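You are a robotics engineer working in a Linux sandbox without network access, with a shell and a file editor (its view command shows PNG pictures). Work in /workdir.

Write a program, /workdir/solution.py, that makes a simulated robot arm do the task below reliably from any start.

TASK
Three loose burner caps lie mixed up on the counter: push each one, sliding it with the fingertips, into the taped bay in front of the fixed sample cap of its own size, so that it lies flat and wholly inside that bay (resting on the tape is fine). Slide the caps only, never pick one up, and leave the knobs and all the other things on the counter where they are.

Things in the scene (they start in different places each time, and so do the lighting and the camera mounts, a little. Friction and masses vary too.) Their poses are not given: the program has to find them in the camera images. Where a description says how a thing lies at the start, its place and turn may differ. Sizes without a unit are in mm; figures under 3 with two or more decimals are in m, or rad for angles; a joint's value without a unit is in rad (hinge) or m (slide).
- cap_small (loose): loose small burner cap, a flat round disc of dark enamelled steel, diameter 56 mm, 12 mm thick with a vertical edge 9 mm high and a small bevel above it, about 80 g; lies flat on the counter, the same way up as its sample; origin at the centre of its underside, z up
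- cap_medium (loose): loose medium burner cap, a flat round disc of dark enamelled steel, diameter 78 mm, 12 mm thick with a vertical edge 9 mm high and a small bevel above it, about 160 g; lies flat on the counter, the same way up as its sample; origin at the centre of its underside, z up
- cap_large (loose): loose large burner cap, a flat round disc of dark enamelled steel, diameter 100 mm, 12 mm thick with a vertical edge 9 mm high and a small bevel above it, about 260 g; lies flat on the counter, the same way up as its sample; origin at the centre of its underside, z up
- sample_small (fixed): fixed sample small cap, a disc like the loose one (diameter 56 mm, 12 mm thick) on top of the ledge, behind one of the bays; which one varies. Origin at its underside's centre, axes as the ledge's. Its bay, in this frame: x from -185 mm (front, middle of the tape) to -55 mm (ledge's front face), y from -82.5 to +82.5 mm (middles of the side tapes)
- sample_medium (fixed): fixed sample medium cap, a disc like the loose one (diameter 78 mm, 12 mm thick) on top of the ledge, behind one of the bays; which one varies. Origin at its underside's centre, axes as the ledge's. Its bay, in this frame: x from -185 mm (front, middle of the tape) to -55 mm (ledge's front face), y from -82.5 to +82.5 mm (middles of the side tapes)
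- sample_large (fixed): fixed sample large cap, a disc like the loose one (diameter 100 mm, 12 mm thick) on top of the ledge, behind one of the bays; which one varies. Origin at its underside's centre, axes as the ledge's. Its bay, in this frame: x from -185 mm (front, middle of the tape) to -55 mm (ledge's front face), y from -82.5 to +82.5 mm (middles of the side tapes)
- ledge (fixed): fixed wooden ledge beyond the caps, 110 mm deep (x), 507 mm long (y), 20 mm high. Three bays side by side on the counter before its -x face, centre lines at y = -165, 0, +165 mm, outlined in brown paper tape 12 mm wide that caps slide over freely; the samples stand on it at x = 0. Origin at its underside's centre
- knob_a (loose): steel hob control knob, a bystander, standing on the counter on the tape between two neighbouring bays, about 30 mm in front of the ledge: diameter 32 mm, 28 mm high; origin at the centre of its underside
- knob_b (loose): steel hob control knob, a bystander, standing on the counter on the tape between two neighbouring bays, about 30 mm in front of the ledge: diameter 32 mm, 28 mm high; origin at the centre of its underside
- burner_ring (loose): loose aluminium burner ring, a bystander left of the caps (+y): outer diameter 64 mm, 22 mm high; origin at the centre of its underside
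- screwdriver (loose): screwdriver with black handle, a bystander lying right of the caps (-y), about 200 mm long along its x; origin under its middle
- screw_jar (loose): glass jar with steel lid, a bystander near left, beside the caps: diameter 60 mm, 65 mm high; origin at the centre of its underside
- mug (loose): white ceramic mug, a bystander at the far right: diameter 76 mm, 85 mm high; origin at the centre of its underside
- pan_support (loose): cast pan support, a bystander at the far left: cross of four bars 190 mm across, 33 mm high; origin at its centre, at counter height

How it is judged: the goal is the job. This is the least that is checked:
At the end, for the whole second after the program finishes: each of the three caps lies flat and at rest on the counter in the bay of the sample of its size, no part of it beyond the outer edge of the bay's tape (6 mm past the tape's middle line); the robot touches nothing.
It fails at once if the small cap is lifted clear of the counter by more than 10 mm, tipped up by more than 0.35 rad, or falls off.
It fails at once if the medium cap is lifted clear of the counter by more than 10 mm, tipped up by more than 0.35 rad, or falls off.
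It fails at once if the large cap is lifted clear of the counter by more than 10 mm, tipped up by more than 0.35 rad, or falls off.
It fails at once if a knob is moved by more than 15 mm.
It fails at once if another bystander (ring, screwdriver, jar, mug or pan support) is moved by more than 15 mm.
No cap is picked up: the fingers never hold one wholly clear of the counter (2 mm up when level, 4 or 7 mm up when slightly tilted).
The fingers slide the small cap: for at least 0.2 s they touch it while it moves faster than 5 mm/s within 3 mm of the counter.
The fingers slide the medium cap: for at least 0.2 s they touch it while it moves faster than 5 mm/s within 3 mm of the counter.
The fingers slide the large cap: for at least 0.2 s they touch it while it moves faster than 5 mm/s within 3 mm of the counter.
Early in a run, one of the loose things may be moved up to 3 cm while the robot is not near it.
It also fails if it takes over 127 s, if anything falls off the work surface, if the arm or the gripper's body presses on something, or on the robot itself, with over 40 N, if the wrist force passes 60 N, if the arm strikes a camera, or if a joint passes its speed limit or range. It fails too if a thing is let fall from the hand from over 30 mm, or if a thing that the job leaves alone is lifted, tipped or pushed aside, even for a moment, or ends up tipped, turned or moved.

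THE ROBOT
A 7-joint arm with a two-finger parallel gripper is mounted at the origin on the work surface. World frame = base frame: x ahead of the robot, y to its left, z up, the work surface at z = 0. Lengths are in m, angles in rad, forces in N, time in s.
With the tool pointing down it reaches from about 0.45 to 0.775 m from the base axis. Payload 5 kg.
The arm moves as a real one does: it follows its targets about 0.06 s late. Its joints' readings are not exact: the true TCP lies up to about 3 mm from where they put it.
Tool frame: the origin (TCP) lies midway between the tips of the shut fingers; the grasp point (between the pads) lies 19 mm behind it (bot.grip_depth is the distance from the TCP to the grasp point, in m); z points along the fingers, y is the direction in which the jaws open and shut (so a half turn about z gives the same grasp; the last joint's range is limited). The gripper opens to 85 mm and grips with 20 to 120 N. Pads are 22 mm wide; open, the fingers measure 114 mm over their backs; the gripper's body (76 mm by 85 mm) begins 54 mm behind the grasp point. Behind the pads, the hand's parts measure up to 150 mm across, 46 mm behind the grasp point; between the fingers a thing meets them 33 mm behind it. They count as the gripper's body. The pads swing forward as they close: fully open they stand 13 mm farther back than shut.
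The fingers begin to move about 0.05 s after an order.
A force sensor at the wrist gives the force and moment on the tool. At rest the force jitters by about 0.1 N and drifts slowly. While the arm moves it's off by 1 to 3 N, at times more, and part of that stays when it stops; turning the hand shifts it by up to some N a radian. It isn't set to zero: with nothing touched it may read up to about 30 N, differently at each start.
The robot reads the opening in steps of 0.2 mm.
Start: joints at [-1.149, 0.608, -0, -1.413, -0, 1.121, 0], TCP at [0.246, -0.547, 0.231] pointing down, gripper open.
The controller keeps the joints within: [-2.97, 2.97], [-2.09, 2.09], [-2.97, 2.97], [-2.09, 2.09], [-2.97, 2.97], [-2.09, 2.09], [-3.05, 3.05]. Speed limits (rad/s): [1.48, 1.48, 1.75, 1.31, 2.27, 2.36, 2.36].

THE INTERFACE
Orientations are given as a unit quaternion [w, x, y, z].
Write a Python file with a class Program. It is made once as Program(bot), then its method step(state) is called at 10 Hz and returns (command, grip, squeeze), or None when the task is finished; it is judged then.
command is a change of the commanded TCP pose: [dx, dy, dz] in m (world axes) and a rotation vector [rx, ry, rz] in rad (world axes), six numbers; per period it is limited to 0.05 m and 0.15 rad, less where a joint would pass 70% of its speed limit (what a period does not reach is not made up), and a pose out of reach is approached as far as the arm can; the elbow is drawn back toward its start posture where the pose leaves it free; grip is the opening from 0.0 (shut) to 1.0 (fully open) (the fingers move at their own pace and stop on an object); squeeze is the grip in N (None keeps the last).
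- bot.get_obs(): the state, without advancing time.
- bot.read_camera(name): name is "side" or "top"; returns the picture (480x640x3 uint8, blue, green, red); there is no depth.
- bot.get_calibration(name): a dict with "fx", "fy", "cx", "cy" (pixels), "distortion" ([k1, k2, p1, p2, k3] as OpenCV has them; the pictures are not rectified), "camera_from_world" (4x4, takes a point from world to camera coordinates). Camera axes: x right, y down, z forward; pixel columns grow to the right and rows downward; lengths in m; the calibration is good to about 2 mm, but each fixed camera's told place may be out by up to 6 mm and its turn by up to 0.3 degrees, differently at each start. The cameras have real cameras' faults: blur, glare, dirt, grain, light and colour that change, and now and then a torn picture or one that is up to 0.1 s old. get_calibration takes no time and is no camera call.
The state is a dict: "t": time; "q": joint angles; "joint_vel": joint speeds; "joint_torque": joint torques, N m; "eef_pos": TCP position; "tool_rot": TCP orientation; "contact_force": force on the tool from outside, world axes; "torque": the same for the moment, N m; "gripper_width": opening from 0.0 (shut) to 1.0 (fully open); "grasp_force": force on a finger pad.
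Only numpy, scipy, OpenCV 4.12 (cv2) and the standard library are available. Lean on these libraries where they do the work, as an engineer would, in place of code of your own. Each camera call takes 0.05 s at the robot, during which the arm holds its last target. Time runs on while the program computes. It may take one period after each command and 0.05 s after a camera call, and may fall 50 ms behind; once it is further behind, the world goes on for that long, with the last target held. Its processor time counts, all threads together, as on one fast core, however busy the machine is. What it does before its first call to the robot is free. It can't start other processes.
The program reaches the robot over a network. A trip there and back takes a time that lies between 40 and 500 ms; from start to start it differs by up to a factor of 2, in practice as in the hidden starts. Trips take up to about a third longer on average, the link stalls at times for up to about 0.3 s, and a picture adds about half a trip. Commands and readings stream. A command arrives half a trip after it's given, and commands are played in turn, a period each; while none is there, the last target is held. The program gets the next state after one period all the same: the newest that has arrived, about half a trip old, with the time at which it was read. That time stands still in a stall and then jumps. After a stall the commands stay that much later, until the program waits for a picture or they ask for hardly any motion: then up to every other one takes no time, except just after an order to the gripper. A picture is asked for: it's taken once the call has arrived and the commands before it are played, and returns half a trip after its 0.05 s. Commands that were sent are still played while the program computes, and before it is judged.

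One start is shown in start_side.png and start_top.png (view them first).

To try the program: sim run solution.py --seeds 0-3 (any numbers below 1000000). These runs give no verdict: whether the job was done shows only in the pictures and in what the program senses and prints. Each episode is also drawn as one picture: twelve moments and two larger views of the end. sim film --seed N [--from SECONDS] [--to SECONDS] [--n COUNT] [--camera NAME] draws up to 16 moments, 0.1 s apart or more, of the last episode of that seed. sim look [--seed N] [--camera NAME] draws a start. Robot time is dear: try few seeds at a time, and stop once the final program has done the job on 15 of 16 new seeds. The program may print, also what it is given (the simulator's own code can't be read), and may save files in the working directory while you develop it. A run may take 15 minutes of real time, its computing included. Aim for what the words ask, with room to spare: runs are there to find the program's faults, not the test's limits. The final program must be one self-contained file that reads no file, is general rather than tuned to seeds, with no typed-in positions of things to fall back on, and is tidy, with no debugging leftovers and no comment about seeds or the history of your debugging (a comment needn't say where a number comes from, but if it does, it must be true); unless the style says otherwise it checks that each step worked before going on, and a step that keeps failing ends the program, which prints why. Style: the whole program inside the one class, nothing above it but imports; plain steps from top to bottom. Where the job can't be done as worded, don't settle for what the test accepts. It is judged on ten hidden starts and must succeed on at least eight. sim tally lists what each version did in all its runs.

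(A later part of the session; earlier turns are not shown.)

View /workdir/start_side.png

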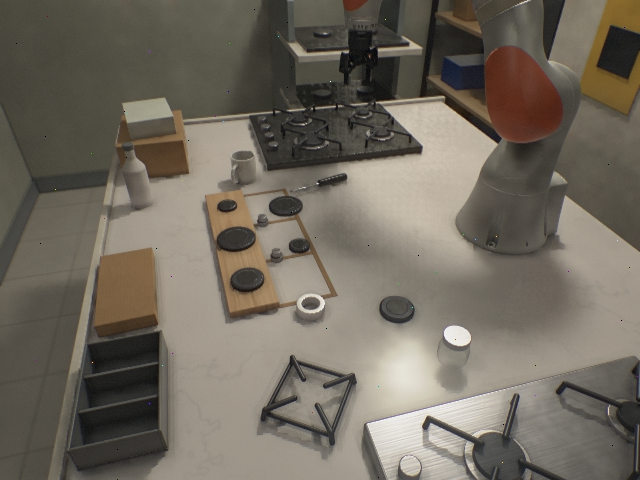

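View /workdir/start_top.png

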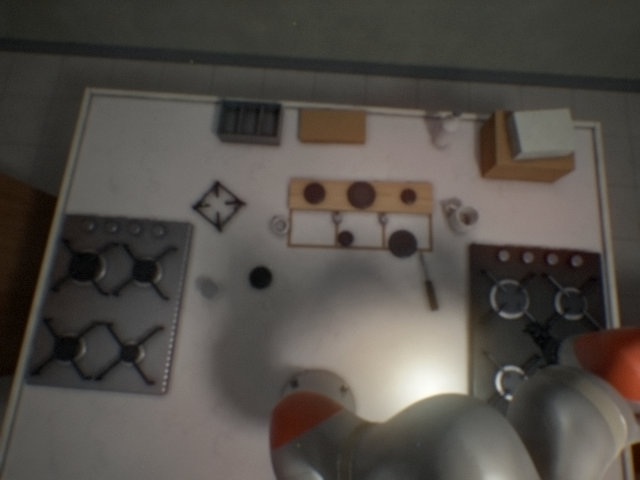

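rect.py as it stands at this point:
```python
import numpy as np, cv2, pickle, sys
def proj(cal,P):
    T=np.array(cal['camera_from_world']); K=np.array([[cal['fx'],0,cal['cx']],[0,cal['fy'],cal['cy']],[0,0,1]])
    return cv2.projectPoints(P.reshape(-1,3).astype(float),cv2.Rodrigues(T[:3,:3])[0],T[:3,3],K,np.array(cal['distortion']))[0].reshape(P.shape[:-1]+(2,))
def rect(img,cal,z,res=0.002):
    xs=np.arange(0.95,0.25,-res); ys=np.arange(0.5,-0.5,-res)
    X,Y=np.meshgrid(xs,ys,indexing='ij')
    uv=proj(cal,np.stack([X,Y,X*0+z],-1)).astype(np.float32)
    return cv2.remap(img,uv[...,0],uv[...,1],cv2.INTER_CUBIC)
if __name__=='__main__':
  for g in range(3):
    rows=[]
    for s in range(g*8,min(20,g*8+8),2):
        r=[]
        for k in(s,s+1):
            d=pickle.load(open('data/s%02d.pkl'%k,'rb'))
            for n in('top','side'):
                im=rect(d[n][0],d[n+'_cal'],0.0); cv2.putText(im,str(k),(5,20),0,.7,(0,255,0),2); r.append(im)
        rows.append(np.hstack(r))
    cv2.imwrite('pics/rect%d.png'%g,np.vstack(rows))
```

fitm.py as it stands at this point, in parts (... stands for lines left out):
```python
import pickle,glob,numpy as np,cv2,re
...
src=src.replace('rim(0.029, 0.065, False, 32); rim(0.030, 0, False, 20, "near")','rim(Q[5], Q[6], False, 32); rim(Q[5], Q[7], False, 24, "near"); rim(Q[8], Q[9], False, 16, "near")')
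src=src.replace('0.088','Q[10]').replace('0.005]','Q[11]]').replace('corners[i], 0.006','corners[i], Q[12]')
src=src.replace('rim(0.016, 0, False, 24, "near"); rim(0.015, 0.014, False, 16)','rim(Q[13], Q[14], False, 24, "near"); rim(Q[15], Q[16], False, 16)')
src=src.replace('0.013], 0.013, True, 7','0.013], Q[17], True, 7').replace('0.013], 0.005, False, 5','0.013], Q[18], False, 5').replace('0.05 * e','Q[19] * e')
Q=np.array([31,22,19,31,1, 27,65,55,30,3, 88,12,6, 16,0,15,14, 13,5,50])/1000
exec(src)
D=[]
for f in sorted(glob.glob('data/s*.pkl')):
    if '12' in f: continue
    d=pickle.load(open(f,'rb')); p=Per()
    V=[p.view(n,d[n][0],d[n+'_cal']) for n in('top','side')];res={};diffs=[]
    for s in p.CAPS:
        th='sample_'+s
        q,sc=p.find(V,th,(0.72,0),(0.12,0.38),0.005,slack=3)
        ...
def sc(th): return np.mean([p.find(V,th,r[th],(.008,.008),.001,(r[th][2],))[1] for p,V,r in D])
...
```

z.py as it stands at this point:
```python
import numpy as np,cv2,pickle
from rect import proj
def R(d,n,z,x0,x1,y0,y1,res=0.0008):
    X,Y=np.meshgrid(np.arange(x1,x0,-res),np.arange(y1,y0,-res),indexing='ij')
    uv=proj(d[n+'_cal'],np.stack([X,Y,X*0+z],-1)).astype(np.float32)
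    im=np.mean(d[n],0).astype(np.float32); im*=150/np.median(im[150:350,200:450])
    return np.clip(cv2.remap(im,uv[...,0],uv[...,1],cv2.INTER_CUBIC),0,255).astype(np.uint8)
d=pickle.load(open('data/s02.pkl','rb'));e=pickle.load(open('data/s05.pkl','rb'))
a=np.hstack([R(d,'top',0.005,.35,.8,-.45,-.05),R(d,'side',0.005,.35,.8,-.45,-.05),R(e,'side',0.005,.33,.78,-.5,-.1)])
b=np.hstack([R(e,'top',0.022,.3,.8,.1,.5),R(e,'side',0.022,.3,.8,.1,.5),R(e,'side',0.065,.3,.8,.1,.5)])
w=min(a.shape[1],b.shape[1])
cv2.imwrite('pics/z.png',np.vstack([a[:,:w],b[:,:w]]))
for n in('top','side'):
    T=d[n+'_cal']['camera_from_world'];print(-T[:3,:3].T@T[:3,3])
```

```bash
cd /workdir; cat > solution.py <<'E'
import itertools

import cv2
import numpy as np
from scipy.ndimage import maximum_filter
from scipy.sparse.csgraph import dijkstra
from scipy.spatial.transform import Rotation


class Program:
    """Slides three burner caps into the bays of their samples.

    The half-open fingertips stand behind a cap, just above the counter. The round cap seats
    itself between them and so follows the hand. A route is a chain of straight pushes; at a
    corner the hand backs off a little and swings round the cap. Lengths are in m.
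    """

    RADIUS = {"large": 0.050, "medium": 0.039, "small": 0.028}
    OPENING = {"large": 0.062, "medium": 0.048, "small": 0.036}

    # The bays, in the frame of a sample.
    BAY_PITCH = 0.165
    LEDGE_FACE = -0.055
    TAPE_FRONT = -0.191      # outer edge of the tape
    TAPE_SIDE = 0.0885       # outer edge of the tape
    SAFELY_IN = 0.005        # a cap this far inside the outer edges is done

    # The hand.
    PAD_HALF_WIDTH = 0.011
    TIP_HEIGHT = 0.0042      # above the arm's position error, below the top of a cap's edge
    TRAVEL_HEIGHT = 0.125
    STAND_OFF = 0.020        # the fingers come down this far behind a cap
    BACK_OFF = 0.007         # and draw back this far before they turn or rise
    WRIST_TO_TIP = 0.295
    WRIST_MIN_REACH = 0.425  # nearer the base, the hand leans to keep the elbow within range
    MAX_LEAN = 0.11          # how far the wrist may stand ahead of the fingertips
    MAX_REACH = 0.75
    MAX_TWIST = 2.7          # of the last joint
    PUSH_SPEED = 0.10
    TRAVEL_SPEED = 0.40
    BLOCKED_FORCE = 15.0

    # Planning. Costs are in metres of pushing.
    MIN_CLEARANCE = 0.004
    CORNER_COST = 0.2
    EXTRA_TRIP_COST = 0.8

    # The weakest match of an outline that is believed.
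    DISC_SCORE = 0.9
    BYSTANDER_SCORE = 0.25

    MAX_FAILURES = 3
    LAST_START = 108.0       # s; a later push would not be over in time

    def __init__(self, bot):
        cv2.setNumThreads(1)
        self.bot = bot
        self.state = None
        self.opening = self.OPENING["medium"]
        self.pose = None         # commanded TCP pose: x, y, z, yaw, tilt
        self.sent = None         # the same as a position and a rotation
        self.free_force = None   # what the wrist sensor reads with nothing touched
        self.shift = {"top": np.zeros(2), "side": np.zeros(2)}  # where a camera sees a thing, less where it is
        self.where = {}          # thing -> x, y, turn
        self.from_side = {}      # thing -> place and score in the side camera alone
        self.pushed = set()
        self.steps = self.run()

    def step(self, state):
        self.state = state
        try:
            return next(self.steps), self.opening / 0.085, None
        except StopIteration:
            return None
        except RuntimeError as reason:
            print(f"Stopped at {state['t']:.0f} s: {reason}")
            return None

    # ------------------------------------------------------------------ the job

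    def run(self):
        self.sent = self.measured()
        x, y, z = self.state["eef_pos"]
        self.pose = np.array([x, y, z, np.arctan2(y, x) - self.state["q"][6], 0.0])
        self.look()

        failures = arrivals = 0
        while todo := [size for size in self.RADIUS if not self.is_done(size)]:
            if self.state["t"] > self.LAST_START:
                raise RuntimeError(f"no time left for: {', '.join(todo)}")
            size, route = self.plan(todo)
            cap = "cap_" + size
            before = self.where[cap][:2].copy()

            expected = yield from self.push(size, route)
            yield from self.park()
            self.look()

            after = self.where[cap][:2]
            if expected is not None and np.linalg.norm(after - before) > 0.015:
                self.pushed.add(size)
            if expected is not None and np.linalg.norm(after - expected) < 0.015:
                # The fingers set the cap down at a known place, which shows the cameras' error.
                failures, arrivals = 0, arrivals + 1
                self.correct_cameras((after - expected) / arrivals)
            else:
                failures += 1
                print(f"The push of the {size} cap did not go as planned.")
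                if failures == self.MAX_FAILURES:
                    raise RuntimeError(f"{failures} pushes in a row failed")

        margins = (f"{size} {1000 * self.margin(size, self.where['cap_' + size][:2]):.0f} mm" for size in self.RADIUS)
        print("Done. Inside the tape's outer edge by:", ", ".join(margins))

    def is_done(self, size):
        return size in self.pushed and self.margin(size, self.where["cap_" + size][:2]) >= self.SAFELY_IN

    def ledge(self):
        """The ledge's centre, and its x and y axes as rows."""
        samples = sorted((self.where["sample_" + size][:2] for size in self.RADIUS), key=lambda p: p[1])
        y_axis = (samples[2] - samples[0]) / np.linalg.norm(samples[2] - samples[0])
        return np.mean(samples, axis=0), np.array([[y_axis[1], -y_axis[0]], y_axis])

    def margin(self, size, places):
        """How far inside the outer edge of its bay's tape a cap at each place would lie."""
        x, y = ((places - self.where["sample_" + size][:2]) @ self.ledge()[1].T).T
        return np.minimum(x - self.TAPE_FRONT, self.TAPE_SIDE - np.abs(y)) - self.RADIUS[size]

    # ------------------------------------------------------------------ pushing

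    def push(self, size, route):
        """Pushes a cap along as much of its route as the hand can follow without rising.

        Returns where the cap should now lie, or None if the push was broken off.
        """
        legs, flip = self.legs(size, route)
        self.opening = self.OPENING[size]
        stance = legs[0][0]
        down = self.hand_poses(size, stance, stance, flip)[0]
        yield from self.travel(np.r_[down[:2], self.TRAVEL_HEIGHT, down[3:]])
        unchanged = self.scene_unchanged()
        yield from self.settle()
        if abs(self.state["gripper_width"] * 0.085 - self.opening) > 0.003:
            raise RuntimeError("the gripper does not take the opening it was given")
        if not unchanged:
            return None

        self.free_force = np.array(self.state["contact_force"])
        going = yield from self.move(np.linspace(self.pose, down), 2 * self.PUSH_SPEED, guarded=True)
        for number, leg in enumerate(legs):
            going = going and (number == 0 or self.scene_unchanged(size, stance[:2]))
            for target in leg[number == 0:]:
                if going:
                    poses = self.hand_poses(size, stance, target, flip)
                    going = yield from self.move(poses, self.PUSH_SPEED, guarded=True)
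                    stance = target

        up = np.r_[self.pose[:2], self.TRAVEL_HEIGHT, self.pose[3:]]
        yield from self.move(np.linspace(self.pose, up), 2 * self.PUSH_SPEED)
        return stance[:2] if going else None

    def legs(self, size, route):
        """Each straight push as three stances (ready, arrived, drawn back), and the half turns of the hand to use.

        A stance is the cap's x and y, the heading, the fingers' gap to the cap, and the lean.
        """
        ways = np.diff(route, axis=0)
        lengths = np.linalg.norm(ways, axis=1)
        headings = np.unwrap(np.arctan2(ways[:, 1], ways[:, 0]))
        first_lean, last_lean = self.leans(size, route[:-1], ways / lengths[:, None], lengths)
        legs, flip = [], 0
        for i, heading in enumerate(headings):
            leg = np.array([[*route[i], heading, self.BACK_OFF if legs else self.STAND_OFF, first_lean[i]],
                            [*route[i + 1], heading, 0.0, last_lean[i]],
                            [*route[i + 1], heading, self.BACK_OFF, last_lean[i]]])
            stances = np.vstack(legs + [leg])
            twists = stances[:, 2] - np.arctan2(stances[:, 1], stances[:, 0])
            flips = [n for n in range(-2, 3) if np.abs(twists + n * np.pi).max() < self.MAX_TWIST]
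            if legs and not (flips and self.can_swing(size, legs[-1][-1], leg[0])):
                break
            legs.append(leg)
            flip = min(flips, key=lambda n: np.abs(twists + n * np.pi).max())
        return legs, flip

    def can_swing(self, size, start, end):
        """Whether the hand has the room and the reach to go round the cap from one stance to the next."""
        stances = np.linspace(start, end, 20)
        directions = np.c_[np.cos(stances[:, 2]), np.sin(stances[:, 2])]
        wrists = stances[:, :2] + directions * (stances[:, 4] - stances[:, 3] - self.seat(size))[:, None]
        circles = np.vstack(self.bystander_circles() + self.cap_circles(size))
        room = self.clearance(size, stances[:, :2], directions, np.zeros(20), circles)
        needed = min(room[0].min(), room[-1].min(), 0.012)
        return room.min() >= needed and np.linalg.norm(wrists, axis=1).min() > self.WRIST_MIN_REACH - 0.006

    def seat(self, size):
        """From the middle of the fingertips to the centre of a cap that rests against both."""
        return self.PAD_HALF_WIDTH + np.sqrt(self.RADIUS[size] ** 2 - (self.OPENING[size] / 2) ** 2)

    def leans(self, size, starts, directions, lengths):
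        """How far the wrist must stand ahead of the fingertips at the start and at the end of each push."""
        along = (starts * directions).sum(1)
        half_chord = np.sqrt(np.maximum(self.WRIST_MIN_REACH ** 2 - (starts ** 2).sum(1) + along ** 2, 0))
        too_near = (half_chord > 0) & (along + lengths - self.seat(size) > -half_chord)
        lean = half_chord - (along - self.seat(size) - self.STAND_OFF)
        return np.maximum(lean, 0) * too_near, np.maximum(lean - lengths, 0) * too_near

    def hand_poses(self, size, start, end, flip):
        """The TCP poses that lead from one stance to another."""
        x, y, heading, gap, lean = np.linspace(start, end).T
        tilt = np.arcsin(lean / self.WRIST_TO_TIP)
        swing = 0.0572 - np.sqrt(0.0575 ** 2 - (self.OPENING[size] / 2 - 0.0055) ** 2)  # open tips stand behind the TCP
        behind = self.seat(size) + gap + swing * np.sin(tilt)
        z = self.TIP_HEIGHT + self.PAD_HALF_WIDTH * np.sin(tilt) - swing * np.cos(tilt)
        return np.c_[x - behind * np.cos(heading), y - behind * np.sin(heading), z,
                     heading + flip * np.pi, tilt * (-1) ** flip]

    # ------------------------------------------------------------------ moving the arm

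    def park(self):
        """Swings the arm to the right, out of both cameras' way."""
        bearing, reach = -1.0, 0.45
        yield from self.travel(np.array([reach * np.cos(bearing), reach * np.sin(bearing), self.TRAVEL_HEIGHT, bearing, 0]))

    def travel(self, target):
        """Moves above everything, the wrist on an arc round the base."""
        ends = np.array([self.pose, target])
        wrists = ends[:, :2] + self.wrist_offsets(ends)
        bearing = np.linspace(*np.arctan2(wrists[:, 1], wrists[:, 0]))
        reach = np.linspace(*np.linalg.norm(wrists, axis=1))
        poses = np.linspace(*ends)
        poses[:, :2] = np.c_[reach * np.cos(bearing), reach * np.sin(bearing)] - self.wrist_offsets(poses)
        yield from self.move(poses, self.TRAVEL_SPEED)

    def wrist_offsets(self, poses):
        return self.WRIST_TO_TIP * np.sin(poses[:, 4:]) * np.c_[np.cos(poses[:, 3]), np.sin(poses[:, 3])]

    def move(self, poses, speed, guarded=False):
        """Runs through evenly spaced poses, easing in and out. Returns False if the hand was blocked."""
        twist = poses[:, 3] - np.arctan2(poses[:, 1], poses[:, 0])
        seconds = max(np.linalg.norm(np.diff(poses[:, :3], axis=0), axis=1).sum() / speed,
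                      np.ptp(np.linalg.norm(poses[:, :2] + self.wrist_offsets(poses), axis=1)) / 0.17,
                      np.ptp(poses[:, 3]) / 1.2, np.ptp(twist) / 1.2, np.ptp(poses[:, 4]) / 0.4)
        pace = np.convolve(np.ones(max(int(np.ceil(10 * seconds)), 1)), np.ones(3 if seconds < 0.2 else 5))
        for share in np.cumsum(pace) / pace.sum():
            if guarded and np.linalg.norm(self.state["contact_force"] - self.free_force) > self.BLOCKED_FORCE:
                print("The hand met something that does not give.")
                return False
            self.pose = np.array([np.interp(share, np.linspace(0, 1, len(poses)), column) for column in poses.T])
            yield self.command()
        return True

    def command(self):
        """The change that brings the controller's target to self.pose."""
        position, rotation = self.sent
        self.sent = self.pose[:3], Rotation.from_euler("ZYX", [*self.pose[3:], np.pi])
        return np.r_[self.sent[0] - position, (self.sent[1] * rotation.inv()).as_rotvec()]

    def measured(self):
        return np.array(self.state["eef_pos"]), Rotation.from_quat(self.state["tool_rot"], scalar_first=True)

    def settle(self):
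        """Waits until the arm is at its target, making up for any motion that the controller cut short."""
        for _ in range(self.MAX_FAILURES):
            yield np.zeros(6)
            deadline = self.state["t"] + 1.2
            while self.state["t"] < deadline:
                position, rotation = self.measured()
                if np.linalg.norm(position - self.sent[0]) < 0.0004 and (rotation * self.sent[1].inv()).magnitude() < 0.004:
                    return
                yield np.zeros(6)
            self.sent = self.measured()
            yield self.command()
        raise RuntimeError("the arm does not reach its target")

    # ------------------------------------------------------------------ planning

    def plan(self, todo):
        """Chooses the cap least hindered by the others and its route, or a cap to move out of another's way."""
        maps = {size: self.road_map(size) for size in todo}
        options, clear_routes, to_go, reach = [], {}, {}, {}
        for size, (places, costs, crowding, finish) in maps.items():
            cost, before = dijkstra(costs, indices=0, return_predecessors=True)
            if np.isinf((cost + finish).min()):
                continue
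            clear_routes[size] = self.trace(places, before, (cost + finish).argmin())
            to_go[size] = (dijkstra(costs.T, indices=np.flatnonzero(np.isfinite(finish)))
                           + finish[np.isfinite(finish), None]).min(0)
            reach[size] = cost, before = dijkstra(costs + crowding, indices=0, return_predecessors=True)
            total = (cost + finish).min()
            if np.isfinite(total):
                options.append((total - 0.9 * to_go[size][0], size, self.trace(places, before, (cost + finish).argmin())))

        for blocker, size in itertools.permutations(clear_routes, 2):
            places, (cost, before), route = maps[blocker][0], reach[blocker], clear_routes[size]
            third, = set(self.RADIUS) - {blocker, size}
            circles = np.vstack([self.circles(places, self.RADIUS[blocker]),
                                 self.circles(self.where["cap_" + third][:2], self.RADIUS[third])])
            ways = np.diff(route, axis=0)
            lengths = np.linalg.norm(ways, axis=1)
            hindrance = self.penalty(self.clearance(size, route[:-1], ways / lengths[:, None], lengths, circles)).sum(0)
            total = cost + to_go[blocker] - to_go[blocker][0] + hindrance[:-1] + min(hindrance[-1], 3.0)
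            total[0] = np.inf
            if np.isfinite(total.min()):
                options.append((total.min() + self.EXTRA_TRIP_COST + 0.1 * to_go[size][0], blocker,
                                self.trace(places, before, total.argmin())))

        if not options:
            raise RuntimeError(f"no way into the bay without touching something else for: {', '.join(todo)}")
        return min(options, key=lambda option: option[0])[1:]

    def road_map(self, size):
        """Places for a cap, its own first, with the cost of the straight push between any two.

        Also returns what the other caps add to those costs, and the cost of ending at each place.
        """
        radius, start = self.RADIUS[size], self.where["cap_" + size][:2]
        centre, axes = self.ledge()
        bystanders = self.bystander_circles()
        grid = lambda xs, ys: np.array(list(itertools.product(xs, ys)))
        middle = (self.TAPE_FRONT + self.LEDGE_FACE) / 2
        play = np.array([middle - self.TAPE_FRONT, self.TAPE_SIDE]) - radius - self.SAFELY_IN - 0.002
        bay = self.where["sample_" + size][:2] + middle * axes[0]
        angles = np.arange(20) * np.pi / 10
        places = np.vstack([bay + (grid(np.linspace(-1, 1, 5), np.linspace(-1, 1, 7)) * play) @ axes,
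                            start + 0.035 * np.c_[np.cos(angles), np.sin(angles)],
                            centre + grid(np.arange(-0.15, -0.40, -0.03), np.arange(-0.297, 0.3, 0.033)) @ axes])
        solid = np.vstack(bystanders)
        free = (np.linalg.norm(places[:, None] - solid[:, :2], axis=2) - solid[:, 2]).min(1) > radius
        places = np.vstack([start, places[free & (np.linalg.norm(places, axis=1) > self.WRIST_MIN_REACH - 0.02)]])

        shortest = 0.008 if size in self.pushed else 0.028
        i, j = np.nonzero(np.linalg.norm(places[:, None] - places, axis=2) > shortest)
        lengths = np.linalg.norm(places[j] - places[i], axis=1)
        directions = (places[j] - places[i]) / lengths[:, None]
        lean = self.leans(size, places[i], directions, lengths)[0]
        tips = places[i] - (self.seat(size) + self.STAND_OFF) * directions
        usable = (lean < self.MAX_LEAN) & (np.linalg.norm(tips, axis=1) < self.MAX_REACH)
        i, j, lengths, directions, lean = (a[usable] for a in (i, j, lengths, directions, lean))
        penalties = lambda things: sum(self.penalty(self.clearance(size, places[i], directions, lengths, circles).min(1))
                                       for circles in things)

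        costs, crowding = np.full((2, len(places), len(places)), np.inf)
        costs[i, j] = lengths + self.CORNER_COST + lean + penalties(bystanders)
        crowding[i, j] = penalties(self.cap_circles(size))
        margins = self.margin(size, places)
        finish = np.where(margins > self.SAFELY_IN, self.penalty(margins) + 4 * np.linalg.norm(places - bay, axis=1), np.inf)
        finish[0] = np.inf
        return places, costs, crowding, finish

    @staticmethod
    def trace(places, before, last):
        chain = [last]
        while chain[-1] != 0:
            chain.append(before[chain[-1]])
        return places[chain[::-1]]

    def penalty(self, clearance):
        return np.where(clearance < self.MIN_CLEARANCE, np.inf, 6 * np.exp(-clearance / 0.008))

    def clearance(self, size, starts, directions, lengths, circles):
        """The least gap, for each push and each circle, to the cap, the fingers or the hand above them."""
        sideways = directions[:, ::-1] * [-1, 1]
        ahead, aside = (np.float32(d @ circles[:, :2].T - (starts * d).sum(1, keepdims=True)) for d in (directions, sideways))
        aside, beyond = np.abs(aside), ahead - np.float32(lengths[:, None])
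        radius, tall_radius = np.float32(circles[:, 2:].T)

        def gap(rear, front, half_width):
            along = np.maximum(np.maximum(float(rear) - ahead, beyond - float(front)), 0)
            return np.sqrt(along ** 2 + np.maximum(aside - half_width, 0) ** 2)

        rear, front = -self.seat(size) - self.STAND_OFF, -self.seat(size)
        cap = gap(0, 0, 0) - self.RADIUS[size] - radius + 0.5 * np.maximum(-ahead, 0)  # what it leaves behind counts less
        fingers = gap(rear - 0.012, front + 0.012, self.OPENING[size] / 2 + 0.016) - radius
        hand = gap(rear - 0.040, front + 0.050, 0.075) - tall_radius
        return np.minimum(np.minimum(cap, fingers), hand)

    @staticmethod
    def circles(centres, radius, tall_radius=-1.0):
        """Rows of x, y, radius, and the radius of what stands high enough to meet the hand."""
        centres = np.atleast_2d(centres)
        return np.c_[centres, np.tile([radius, tall_radius], (len(centres), 1))]

    def cap_circles(self, but):
        return [self.circles(self.where["cap_" + size][:2], radius) for size, radius in self.RADIUS.items() if size != but]

    def bystander_circles(self):
        """For each thing that must not be touched, circles that cover it."""
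        def cover(thing, points, radius, tall_radius=-1.0):
            x, y, turn = self.where[thing]
            c, s = np.cos(turn), np.sin(turn)
            return self.circles([x, y] + np.atleast_2d(points) @ [[c, s], [-s, c]], radius, tall_radius)

        centre, axes = self.ledge()
        corners = 0.087 * np.array([[1, 0], [0, 1], [-1, 0], [0, -1]])
        return [self.circles(centre + np.linspace(-0.21, 0.21, 13)[:, None] * axes[1], -self.LEDGE_FACE),
                cover("knob_a", [0, 0], 0.016),
                cover("knob_b", [0, 0], 0.016),
                cover("ring", [0, 0], 0.032),
                cover("jar", [0, 0], 0.030, 0.030),
                cover("mug", [0, 0], 0.038, 0.065),
                cover("pan", np.vstack([np.linspace(corners[n - 1], corners[n], 3, endpoint=False) for n in range(4)]), 0.012),
                np.vstack([cover("screwdriver", np.linspace([-0.042, 0], [0.042, 0], 5), 0.015),
                           cover("screwdriver", np.linspace([0.065, 0], [0.147, 0], 6), 0.006)])]

    # ------------------------------------------------------------------ seeing

    def look(self):
        """Finds everything in both cameras, with the arm out of the way."""
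        for _ in range(self.MAX_FAILURES):
            missing = self.survey([self.view("top"), self.view("side")])
            if missing is None:
                return
        raise RuntimeError(f"cannot find the {missing} in the pictures")

    def survey(self, views):
        """Updates self.where, or returns the name of what could not be found."""
        if not self.where and not self.find_samples(views):
            return "samples"
        centre, axes = self.ledge()
        knob = lambda side: centre + (self.LEDGE_FACE - 0.03) * axes[0] + side * self.BAY_PITCH / 2 * axes[1]
        left, right = ((0.55, 0.32), (0.30, 0.22)), ((0.55, -0.36), (0.30, 0.20))
        searches = {**{"sample_" + size: (self.where["sample_" + size], (0.008, 0.008), 0.002) for size in self.RADIUS},
                    **{"cap_" + size: ((0.53, 0.0), (0.25, 0.38), 0.005) for size in self.RADIUS},
                    "pan": (*left, 0.006, np.radians(np.arange(0, 90, 7.5))),
                    "screwdriver": (*right, 0.008, np.radians(np.arange(0, 360, 10))),
                    "ring": (*left, 0.004), "jar": (*left, 0.004), "mug": (*right, 0.004),
                    "knob_a": (knob(1), (0.04, 0.04), 0.002), "knob_b": (knob(-1), (0.04, 0.04), 0.002)}

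        where, from_side = {}, {}
        for thing, search in searches.items():
            disc = thing.startswith(("cap", "sample"))
            known = thing in self.where and not disc
            pose, _ = self.find_near(views, thing, self.where[thing]) if known else self.find(views, thing, *search)[0]
            pose, score = self.refine(views, thing, pose)
            if score < (self.DISC_SCORE if disc else self.BYSTANDER_SCORE):
                if not known:
                    return thing
                pose = self.where[thing]
            where[thing] = pose
            from_side[thing] = self.refine(views[1:], thing, pose)
            for view in views:
                self.erase(view, thing, pose)
        self.where, self.from_side = where, from_side
        return None

    def find_samples(self, views):
        """Finds the three discs that stand in a row, and makes the two cameras agree on them."""
        things = ["sample_" + size for size in self.RADIUS]
        candidates = [self.find(views, thing, (0.65, 0.0), (0.22, 0.38), 0.005, slack=3, count=3) for thing in things]
        rows = []
        for row in itertools.product(*candidates):
            spacings = sorted(np.linalg.norm(a[0] - b[0]) for a, b in itertools.combinations(row, 2))
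            if np.allclose(spacings, self.BAY_PITCH * np.array([1, 1, 2]), rtol=0, atol=0.02):
                rows.append(row)
        if not rows:
            return False
        row = max(rows, key=lambda row: sum(score for _, score in row))
        top, side = (np.array([self.find([view], thing, pose, (0.016, 0.016), 0.001)[0][0]
                               for thing, (pose, _) in zip(things, row)]) for view in views)
        disagreement = np.median(top - side, axis=0)[:2]
        top_share = np.array([0.5, 0.3])  # the side camera looks along y at a slant, so it errs more in y
        self.shift = {"top": top_share * disagreement, "side": (top_share - 1) * disagreement}
        self.where = {thing: pose - np.r_[self.shift["top"], 0] for thing, pose in zip(things, top)}
        return True

    def correct_cameras(self, error):
        for name in self.shift:
            self.shift[name] = self.shift[name] + error
        for thing, (pose, score) in self.from_side.items():
            self.where[thing] = self.where[thing] - np.r_[error, 0]
            self.from_side[thing] = pose - np.r_[error, 0], score

    def scene_unchanged(self, size=None, place=None):
        """Checks in the side camera that nothing has moved, except the cap being pushed, which should be at place."""
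        view = self.view("side")
        for thing, (pose, known_score) in self.from_side.items():
            tolerance = 0.005 if thing.startswith("cap") else 0.008
            if thing == f"cap_{size}":
                pose, tolerance = np.r_[place, 0], 0.02
            if not thing.startswith("sample"):
                seen, score = self.refine([view], thing, self.find_near([view], thing, pose)[0])
                # A weak match means that the arm hides the thing, not that it has moved.
                clear = score > max(0.8 * known_score, 2 * self.BYSTANDER_SCORE)
                if clear and np.linalg.norm(seen[:2] - pose[:2]) > tolerance:
                    print(f"The {thing} is not where it was expected.")
                    return False
            self.erase(view, thing, pose)
        return True

    def view(self, name):
        """Takes a picture and turns it into a field of edge directions that does not depend on the lighting."""
        picture = self.bot.read_camera(name)
        camera = self.bot.get_calibration(name)
        lens = np.array([[camera["fx"], 0, camera["cx"]], [0, camera["fy"], camera["cy"]], [0, 0, 1]])
        mount = np.asarray(camera["camera_from_world"])
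        grey = cv2.transform(np.float32(picture), np.array([[0.1, 0.35, 0.55]]))  # wood and tape are light in red
        grey = cv2.undistort(cv2.medianBlur(grey, 3), lens, np.asarray(camera["distortion"]))
        grey = np.log(cv2.GaussianBlur(grey, (0, 0), 0.9) + 0.3 * grey.mean() + 1)
        slope = np.dstack([cv2.Sobel(grey, -1, 1, 0), cv2.Sobel(grey, -1, 0, 1)]) / 8
        power = cv2.GaussianBlur(slope[..., 0] ** 2 + slope[..., 1] ** 2, (0, 0), 3)
        return {"name": name, "edges": slope / np.sqrt(power + 0.012 ** 2)[..., None],
                "projection": lens @ mount[:3], "eye": -mount[:3, :3].T @ mount[:3, 3]}

    def find_near(self, views, thing, pose):
        turns = pose[2] + np.radians(np.arange(-20, 21, 4)) if thing in ("pan", "screwdriver") else (0.0,)
        return self.find(views, thing, pose, (0.039, 0.039), 0.003, turns)[0]

    def refine(self, views, thing, pose):
        turns = {"pan": np.arange(-6, 7, 2), "screwdriver": np.r_[-7:8, 173:188]}.get(thing, [0])
        step = 0.001 if len(turns) == 1 else 0.002
        return self.find(views, thing, pose, (0.008, 0.008), step, pose[2] + np.radians(turns))[0]

    def find(self, views, thing, centre, reach, step, turns=(0.0,), slack=1, count=1):
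        """The best poses of a thing on a grid, with their scores. The cameras may disagree by slack cells."""
        xs, ys = (c + step * np.arange(-round(r / step), round(r / step) + 1) for c, r in zip(centre, reach))
        places = np.stack(np.meshgrid(xs, ys, indexing="ij"), axis=-1)
        scores = np.mean([[maximum_filter(self.match(view, thing, places, turn), slack) for turn in turns]
                          for view in views], axis=0)
        found = []
        for _ in range(count):
            k, i, j = np.unravel_index(scores.argmax(), scores.shape)
            found.append((np.r_[places[i, j], turns[k]], scores[k, i, j]))
            scores[:, np.linalg.norm(places - places[i, j], axis=2) < 0.03] = -1
        return found

    def match(self, view, thing, places, turn):
        """How well the picture's edges follow a thing's outline at each place."""
        origins = np.pad(places.reshape(-1, 2) + self.shift[view["name"]], ((0, 0), (0, 1)))
        middle = origins.mean(0)
        points, tangents, dark = self.outline(thing, view["eye"] - middle, turn)
        ends = cv2.perspectiveTransform(middle + [points, points + 0.001 * tangents], view["projection"])
        tx, ty = np.float32((ends[1] - ends[0]).T / np.linalg.norm(ends[1] - ends[0], axis=1))
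        pixels = cv2.perspectiveTransform(np.float32(origins)[:, None] + np.float32(points), view["projection"])
        gx, gy = cv2.split(cv2.remap(view["edges"], pixels, None, cv2.INTER_LINEAR))
        outward, askew = gy * tx - gx * ty, np.abs(gx * tx + gy * ty)
        return np.where(dark, outward - 0.5 * askew, np.abs(outward) - askew).mean(1).reshape(places.shape[:2])

    def erase(self, view, thing, pose):
        """Wipes a found thing's edges, so that nothing else is matched to them."""
        origin = np.r_[pose[:2] + self.shift[view["name"]], 0]
        points = origin + self.outline(thing, view["eye"] - origin, pose[2])[0]
        hull = cv2.convexHull(np.int32(np.round(cv2.perspectiveTransform(points[None], view["projection"]))))
        cv2.fillConvexPoly(view["edges"], hull, (0, 0))
        cv2.polylines(view["edges"], [hull], True, (0, 0), 4)

    def outline(self, thing, eye, turn):
        """Points on a thing's edges as seen from eye, their anticlockwise tangents, and which bound a dark part."""
        def rim(radius, z, count, half=0, dark=False):
            """A level circle: whole, or its near (half=1) or far (half=-1) half."""
            angles = np.arange(count) * 2 * np.pi / count
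            c, s = np.cos(angles), np.sin(angles)
            shown = half * (c * eye[0] + s * eye[1]) >= 0
            return np.c_[radius * c, radius * s, z + 0 * c][shown], np.c_[-s, c, 0 * c][shown], np.full(shown.sum(), dark)

        def rod(start, end, z, radius, count, dark=False):
            """The two long sides of a level cylinder."""
            c, s = np.cos(turn), np.sin(turn)
            start, end = np.array([[*start, z], [*end, z]]) @ [[c, s, 0], [-s, c, 0], [0, 0, 1]]
            axis = (end - start) / np.linalg.norm(end - start)
            side = np.cross(axis, eye)
            side *= radius / np.linalg.norm(side)
            line = np.linspace(start, end, 2 * count + 1)[1::2]
            return np.vstack([line + side, line - side]), np.repeat([axis, -axis], count, axis=0), np.full(2 * count, dark)

        kind, _, size = thing.partition("_")
        if kind in ("cap", "sample"):
            z = 0.020 if kind == "sample" else 0.0
            parts = [rim(self.RADIUS[size], z, 32, 1, True), rim(self.RADIUS[size], z + 0.009, 32, -1, True)]
        elif kind == "ring":
            parts = [rim(0.031, 0.022, 24), rim(0.020, 0.022, 20), rim(0.031, 0.0, 24, 1)]
        elif kind == "jar":
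            parts = [rim(0.026, 0.066, 32), rim(0.026, 0.053, 24, 1), rim(0.031, 0.005, 16, 1)]
        elif kind == "mug":
            parts = [rim(0.038, 0.085, 24), rim(0.032, 0.085, 16), rim(0.038, 0.0, 24, 1)]
        elif kind == "knob":
            parts = [rim(0.016, 0.0, 24, 1), rim(0.017, 0.016, 16)]
        elif kind == "pan":
            corners = 0.084 * np.array([[1, 0], [0, 1], [-1, 0], [0, -1]])
            parts = [rod(corners[n - 1], corners[n], 0.017, 0.005, 4, True) for n in range(4)]
        else:
            parts = [rod((-0.05, 0), (0.05, 0), 0.013, 0.0125, 7, True),    # the handle's sides
                     rod((0, -0.006), (0, 0.006), 0.013, 0.051, 2, True),   # the handle's ends
                     rod((0.05, 0), (0.15, 0), 0.013, 0.0055, 5)]           # the shaft
        return [np.concatenate(column) for column in zip(*parts)]
E
cat > off.py <<'E'
import pickle,time,sys,glob,numpy as np,cv2
from solution import Program
from rect import rect
class Bot:
    def __init__(s,d): s.d=d; s.n={'top':0,'side':0}
    def read_camera(s,n): s.n[n]+=1; return s.d[n][(s.n[n]-1)%len(s.d[n])]
    def get_calibration(s,n): return s.d[n+'_cal']
px=lambda p:(int((0.5-p[1])/.002),int((0.95-p[0])/.002))
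ims=[];W={}
for f in sorted(glob.glob(sys.argv[1] if len(sys.argv)>1 else 'data/s*.pkl')):
    d=pickle.load(open(f,'rb')); p=Program(Bot(d)); t0=time.process_time()
    p.look(); t1=time.process_time(); w0=dict(p.where); p.look(); t2=time.process_time(); ok=p.scene_unchanged(); t3=time.process_time()
    W[f]=dict(p.where)
    print(f,p.bot.n,'%.2f %.2f %.2f'%(t1-t0,t2-t1,t3-t2),ok,'maxchange %.1f'%max(1e3*np.linalg.norm((w0[k]-p.where[k])[:2]) for k in w0),' '.join('%s %.2f'%(k[:6],v[1]) for k,v in p.from_side.items() if k[:3] not in('cap','sam')))
    im=rect(d['top'][0],d['top_cal'],0.005).astype(np.float32); im=np.clip(im*150/np.median(im),0,255).astype(np.uint8)
    for c in np.vstack(p.bystander_circles()+p.cap_circles(None)): cv2.circle(im,px(c),int(c[2]/.002),(0,255,0),1)
    msg=''
    for n in range(8):
        todo=[s for s in p.RADIUS if not p.is_done(s)]
        if not todo: break
        t0=time.process_time()
        try: size,route=p.plan(todo)
        except RuntimeError as e: msg+=str(e); break
        legs,flip=p.legs(size,route); nl=len(route)-1; route=route[:len(legs)+1]
        ways=np.diff(route,axis=0);L=np.linalg.norm(ways,axis=1)
        cl=[p.clearance(size,route[:-1],ways/L[:,None],L,np.vstack(c)).min()*1e3 for c in(p.bystander_circles()[1:],p.cap_circles(size))]
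        msg+=' | %s %d/%d len %.2f cl %.0f,%.0f lean %.0f m %.0f (%.2fs)'%(size[0],len(legs),nl,L.sum(),*cl,1e3*np.max([l[:,4] for l in legs]),1e3*p.margin(size,route[-1]),time.process_time()-t0)
        col=[(0,0,255),(255,0,0),(0,255,255),(255,0,255),(255,255,0)][n%5]
        cv2.polylines(im,[np.array([px(q) for q in route])],False,col,2); cv2.circle(im,px(route[-1]),int(p.RADIUS[size]/.002),col,1)
        p.where['cap_'+size]=np.r_[route[-1],0]; p.pushed.add(size)
    print('    ',msg)
    cv2.putText(im,f[5:-4],(5,20),0,.7,(0,0,255),2); ims.append(im)
pickle.dump(W,open('where.pkl','wb'))
while len(ims)%4: ims.append(ims[0]*0)
cv2.imwrite('pics/z.png',np.vstack([np.hstack(ims[i:i+4]) for i in range(0,len(ims),4)]))
E
OPENBLAS_NUM_THREADS=1 python3 off.py
```

View /workdir/pics/z.png

```text
data/s00.pkl {'top': 2, 'side': 3} 0.70 0.18 0.05 True maxchange 1.0 pan 1.01 screwd 1.09 ring 0.97 jar 0.98 mug 0.59 knob_a 0.70 knob_b 0.68
      | s 1/1 len 0.17 cl 47,200 lean 0 m 40 (0.16s) | l 2/2 len 0.23 cl 23,44 lean 0 m 18 (0.10s) | m 1/1 len 0.23 cl 39,52 lean 39 m 29 (0.05s)
data/s01.pkl {'top': 2, 'side': 3} 0.66 0.17 0.04 True maxchange 2.0 pan 0.98 screwd 1.00 ring 0.93 jar 1.16 mug 0.63 knob_a 0.56 knob_b 0.51
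      | s 1/1 len 0.06 cl 45,95 lean 0 m 40 (0.07s) | m 1/1 len 0.16 cl 30,97 lean 0 m 29 (0.04s) | l 2/2 len 0.12 cl 36,107 lean 19 m 18 (0.02s)
data/s02.pkl {'top': 2, 'side': 3} 0.67 0.18 0.05 True maxchange 1.4 pan 1.07 screwd 0.92 ring 0.98 jar 1.12 mug 0.45 knob_a 0.69 knob_b 0.67
      | m 2/2 len 0.31 cl 24,12 lean 57 m 29 (0.11s)no way into the bay without touching something else for: large, small
data/s03.pkl {'top': 2, 'side': 3} 0.68 0.17 0.05 True maxchange 1.0 pan 0.99 screwd 1.00 ring 0.87 jar 1.09 mug 0.76 knob_a 0.63 knob_b 0.67
      | l 2/2 len 0.26 cl 21,27 lean 0 m 18 (0.12s) | m 2/2 len 0.24 cl 21,27 lean 22 m 29 (0.08s) | s 2/3 len 0.43 cl 17,12 lean 0 m -77 (0.05s) | s 1/1 len 0.12 cl 45,75 lean 0 m 40 (0.05s)
data/s04.pkl {'top': 2, 'side': 3} 0.66 0.17 0.05 True maxchange 1.4 pan 0.99 screwd 0.98 ring 0.71 jar 0.99 mug 0.70 knob_a 0.36 knob_b 0.37
      | l 2/2 len 0.13 cl 30,38 lean 0 m -356 (0.12s) | s 2/2 len 0.17 cl 33,61 lean 0 m 40 (0.12s) | m 1/1 len 0.19 cl 37,96 lean 19 m 29 (0.08s) | l 2/2 len 0.49 cl 35,48 lean 0 m 18 (0.04s)
data/s05.pkl {'top': 2, 'side': 3} 0.70 0.18 0.05 True maxchange 1.0 pan 1.11 screwd 1.13 ring 0.94 jar 1.03 mug 0.67 knob_a 0.78 knob_b 0.70
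      | l 2/2 len 0.18 cl 41,33 lean 0 m 18 (0.13s) | s 1/1 len 0.38 cl 37,110 lean 61 m 40 (0.08s) | m 1/3 len 0.09 cl 10,128 lean 52 m -214 (0.04s) | m 2/2 len 0.37 cl 28,74 lean 18 m 29 (0.05s)
data/s06.pkl {'top': 2, 'side': 3} 0.69 0.17 0.04 True maxchange 0.0 pan 0.96 screwd 1.03 ring 0.96 jar 0.90 mug 1.08 knob_a 0.49 knob_b 0.42
      | l 1/2 len 0.18 cl 77,38 lean 0 m -189 (0.12s) | s 2/2 len 0.25 cl 41,66 lean 0 m 40 (0.12s) | l 1/1 len 0.22 cl 42,56 lean 86 m 18 (0.07s) | m 1/1 len 0.34 cl 33,37 lean 56 m 29 (0.04s)
data/s07.pkl {'top': 2, 'side': 3} 0.67 0.18 0.05 True maxchange 0.0 pan 0.99 screwd 0.99 ring 0.93 jar 1.07 mug 0.65 knob_a 0.49 knob_b 0.34
      | s 1/1 len 0.11 cl 33,145 lean 0 m 40 (0.11s) | m 1/1 len 0.04 cl 24,114 lean 0 m 29 (0.07s) | l 2/2 len 0.21 cl 25,86 lean 12 m 18 (0.03s)
data/s08.pkl {'top': 2, 'side': 3} 0.71 0.18 0.05 True maxchange 1.0 pan 1.10 screwd 0.86 ring 1.19 jar 0.77 mug 0.84 knob_a 0.38 knob_b 0.35
      | s 1/1 len 0.16 cl 41,118 lean 0 m 40 (0.13s) | m 1/1 len 0.27 cl 24,30 lean 61 m 29 (0.08s) | l 2/3 len 0.26 cl 28,26 lean 0 m -99 (0.03s) | l 1/1 len 0.12 cl 18,77 lean 18 m 18 (0.04s)
data/s09.pkl {'top': 2, 'side': 3} 0.64 0.18 0.04 True maxchange 1.0 pan 1.09 screwd 1.08 ring 0.86 jar 0.98 mug 0.58 knob_a 0.67 knob_b 0.67
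      | s 1/1 len 0.10 cl 38,206 lean 0 m 40 (0.13s) | m 2/2 len 0.19 cl 34,43 lean 0 m 29 (0.08s) | l 1/1 len 0.21 cl 34,79 lean 62 m 18 (0.04s)
data/s10.pkl {'top': 2, 'side': 3} 0.66 0.17 0.04 True maxchange 1.0 pan 0.88 screwd 1.12 ring 0.92 jar 1.09 mug 0.63 knob_a 0.54 knob_b 0.60
      | s 1/1 len 0.12 cl 27,47 lean 0 m 40 (0.13s) | m 2/2 len 0.46 cl 36,43 lean 20 m 29 (0.08s) | l 1/4 len 0.05 cl 48,61 lean 0 m -324 (0.04s) | l 3/3 len 0.52 cl 43,52 lean 74 m 17 (0.04s)
data/s11.pkl {'top': 2, 'side': 3} 0.69 0.17 0.05 True maxchange 7.2 pan 1.04 screwd 0.72 ring 1.00 jar 1.05 mug 0.76 knob_a 0.31 knob_b 0.38
      | s 1/1 len 0.14 cl 44,143 lean 35 m 40 (0.09s) | m 1/4 len 0.20 cl 6,135 lean 0 m -413 (0.06s) | m 3/3 len 0.60 cl 30,41 lean 108 m 29 (0.06s) | l 3/3 len 0.55 cl 30,35 lean 28 m 18 (0.03s)
The knob_a is not where it was expected.
data/s12.pkl {'top': 2, 'side': 3} 0.72 0.18 0.04 False maxchange 1.4 pan 0.90 screwd 0.98 ring 1.14 jar 1.16 mug 0.72 knob_a 0.47 knob_b 0.75
      | m 1/1 len 0.17 cl 23,71 lean 0 m 29 (0.13s) | s 1/4 len 0.04 cl 26,59 lean 0 m -256 (0.09s) | s 3/3 len 0.43 cl 27,21 lean 0 m 40 (0.09s) | l 1/1 len 0.24 cl 16,38 lean 62 m 18 (0.04s)
data/s13.pkl {'top': 2, 'side': 3} 0.72 0.18 0.05 True maxchange 2.0 pan 1.06 screwd 1.03 ring 0.98 jar 1.03 mug 0.47 knob_a 0.69 knob_b 0.64
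      | s 1/1 len 0.12 cl 27,40 lean 0 m 40 (0.10s) | l 2/2 len 0.23 cl 23,70 lean 0 m 18 (0.07s) | m 1/4 len 0.24 cl 19,24 lean 0 m -413 (0.04s) | m 3/3 len 0.61 cl 39,57 lean 92 m 29 (0.03s)
data/s14.pkl {'top': 2, 'side': 3} 0.73 0.18 0.05 True maxchange 3.6 pan 0.99 screwd 1.11 ring 1.11 jar 1.22 mug 0.74 knob_a 0.38 knob_b 0.59
      | s 1/1 len 0.18 cl 44,41 lean 45 m 40 (0.13s) | m 2/2 len 0.49 cl 41,35 lean 0 m 29 (0.09s) | l 1/1 len 0.08 cl 21,44 lean 0 m 18 (0.04s)
data/s15.pkl {'top': 2, 'side': 3} 0.70 0.18 0.05 True maxchange 1.0 pan 0.88 screwd 0.84 ring 0.92 jar 1.02 mug 0.91 knob_a 0.40 knob_b 0.46
      | m 1/1 len 0.22 cl 53,38 lean 0 m -148 (0.11s) | s 2/2 len 0.40 cl 35,40 lean 0 m 40 (0.11s) | m 1/1 len 0.19 cl 35,210 lean 52 m 29 (0.07s) | l 2/2 len 0.29 cl 20,54 lean 0 m 18 (0.03s)
The knob_a is not where it was expected.
data/s16.pkl {'top': 2, 'side': 3} 0.68 0.17 0.04 False maxchange 2.0 pan 0.90 screwd 1.04 ring 1.05 jar 1.08 mug 0.80 knob_a 0.38 knob_b 0.35
      | m 1/1 len 0.23 cl 20,100 lean 0 m 29 (0.10s) | s 1/1 len 0.18 cl 65,30 lean 37 m 40 (0.06s) | l 2/2 len 0.34 cl 10,42 lean 20 m 23 (0.03s)
data/s17.pkl {'top': 2, 'side': 3} 0.67 0.18 0.05 True maxchange 1.0 pan 1.04 screwd 1.03 ring 0.96 jar 1.12 mug 0.40 knob_a 0.64 knob_b 0.60
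      | s 1/1 len 0.12 cl 46,87 lean 0 m 40 (0.14s) | m 1/1 len 0.12 cl 39,99 lean 0 m 29 (0.09s) | l 1/1 len 0.16 cl 41,94 lean 13 m 18 (0.04s)
data/s18.pkl {'top': 2, 'side': 3} 0.68 0.18 0.05 True maxchange 0.0 pan 1.02 screwd 0.94 ring 0.82 jar 1.05 mug 1.01 knob_a 0.60 knob_b 0.51
      | m 2/2 len 0.11 cl 34,47 lean 0 m 29 (0.11s) | s 2/2 len 0.30 cl 37,29 lean 0 m 40 (0.07s) | l 2/3 len 0.34 cl 51,35 lean 0 m -129 (0.03s) | l 1/1 len 0.18 cl 19,47 lean 25 m 18 (0.03s)
The knob_a is not where it was expected.
data/s19.pkl {'top': 2, 'side': 3} 0.66 0.18 0.04 False maxchange 1.4 pan 0.88 screwd 0.99 ring 1.17 jar 1.05 mug 0.75 knob_a 0.34 knob_b 0.44
      | m 1/1 len 0.23 cl 26,65 lean 0 m 29 (0.15s) | l 1/1 len 0.11 cl 47,75 lean 0 m -423 (0.10s) | s 1/1 len 0.15 cl 41,57 lean 0 m 40 (0.10s) | l 2/2 len 0.57 cl 41,49 lean 0 m 18 (0.05s)
```

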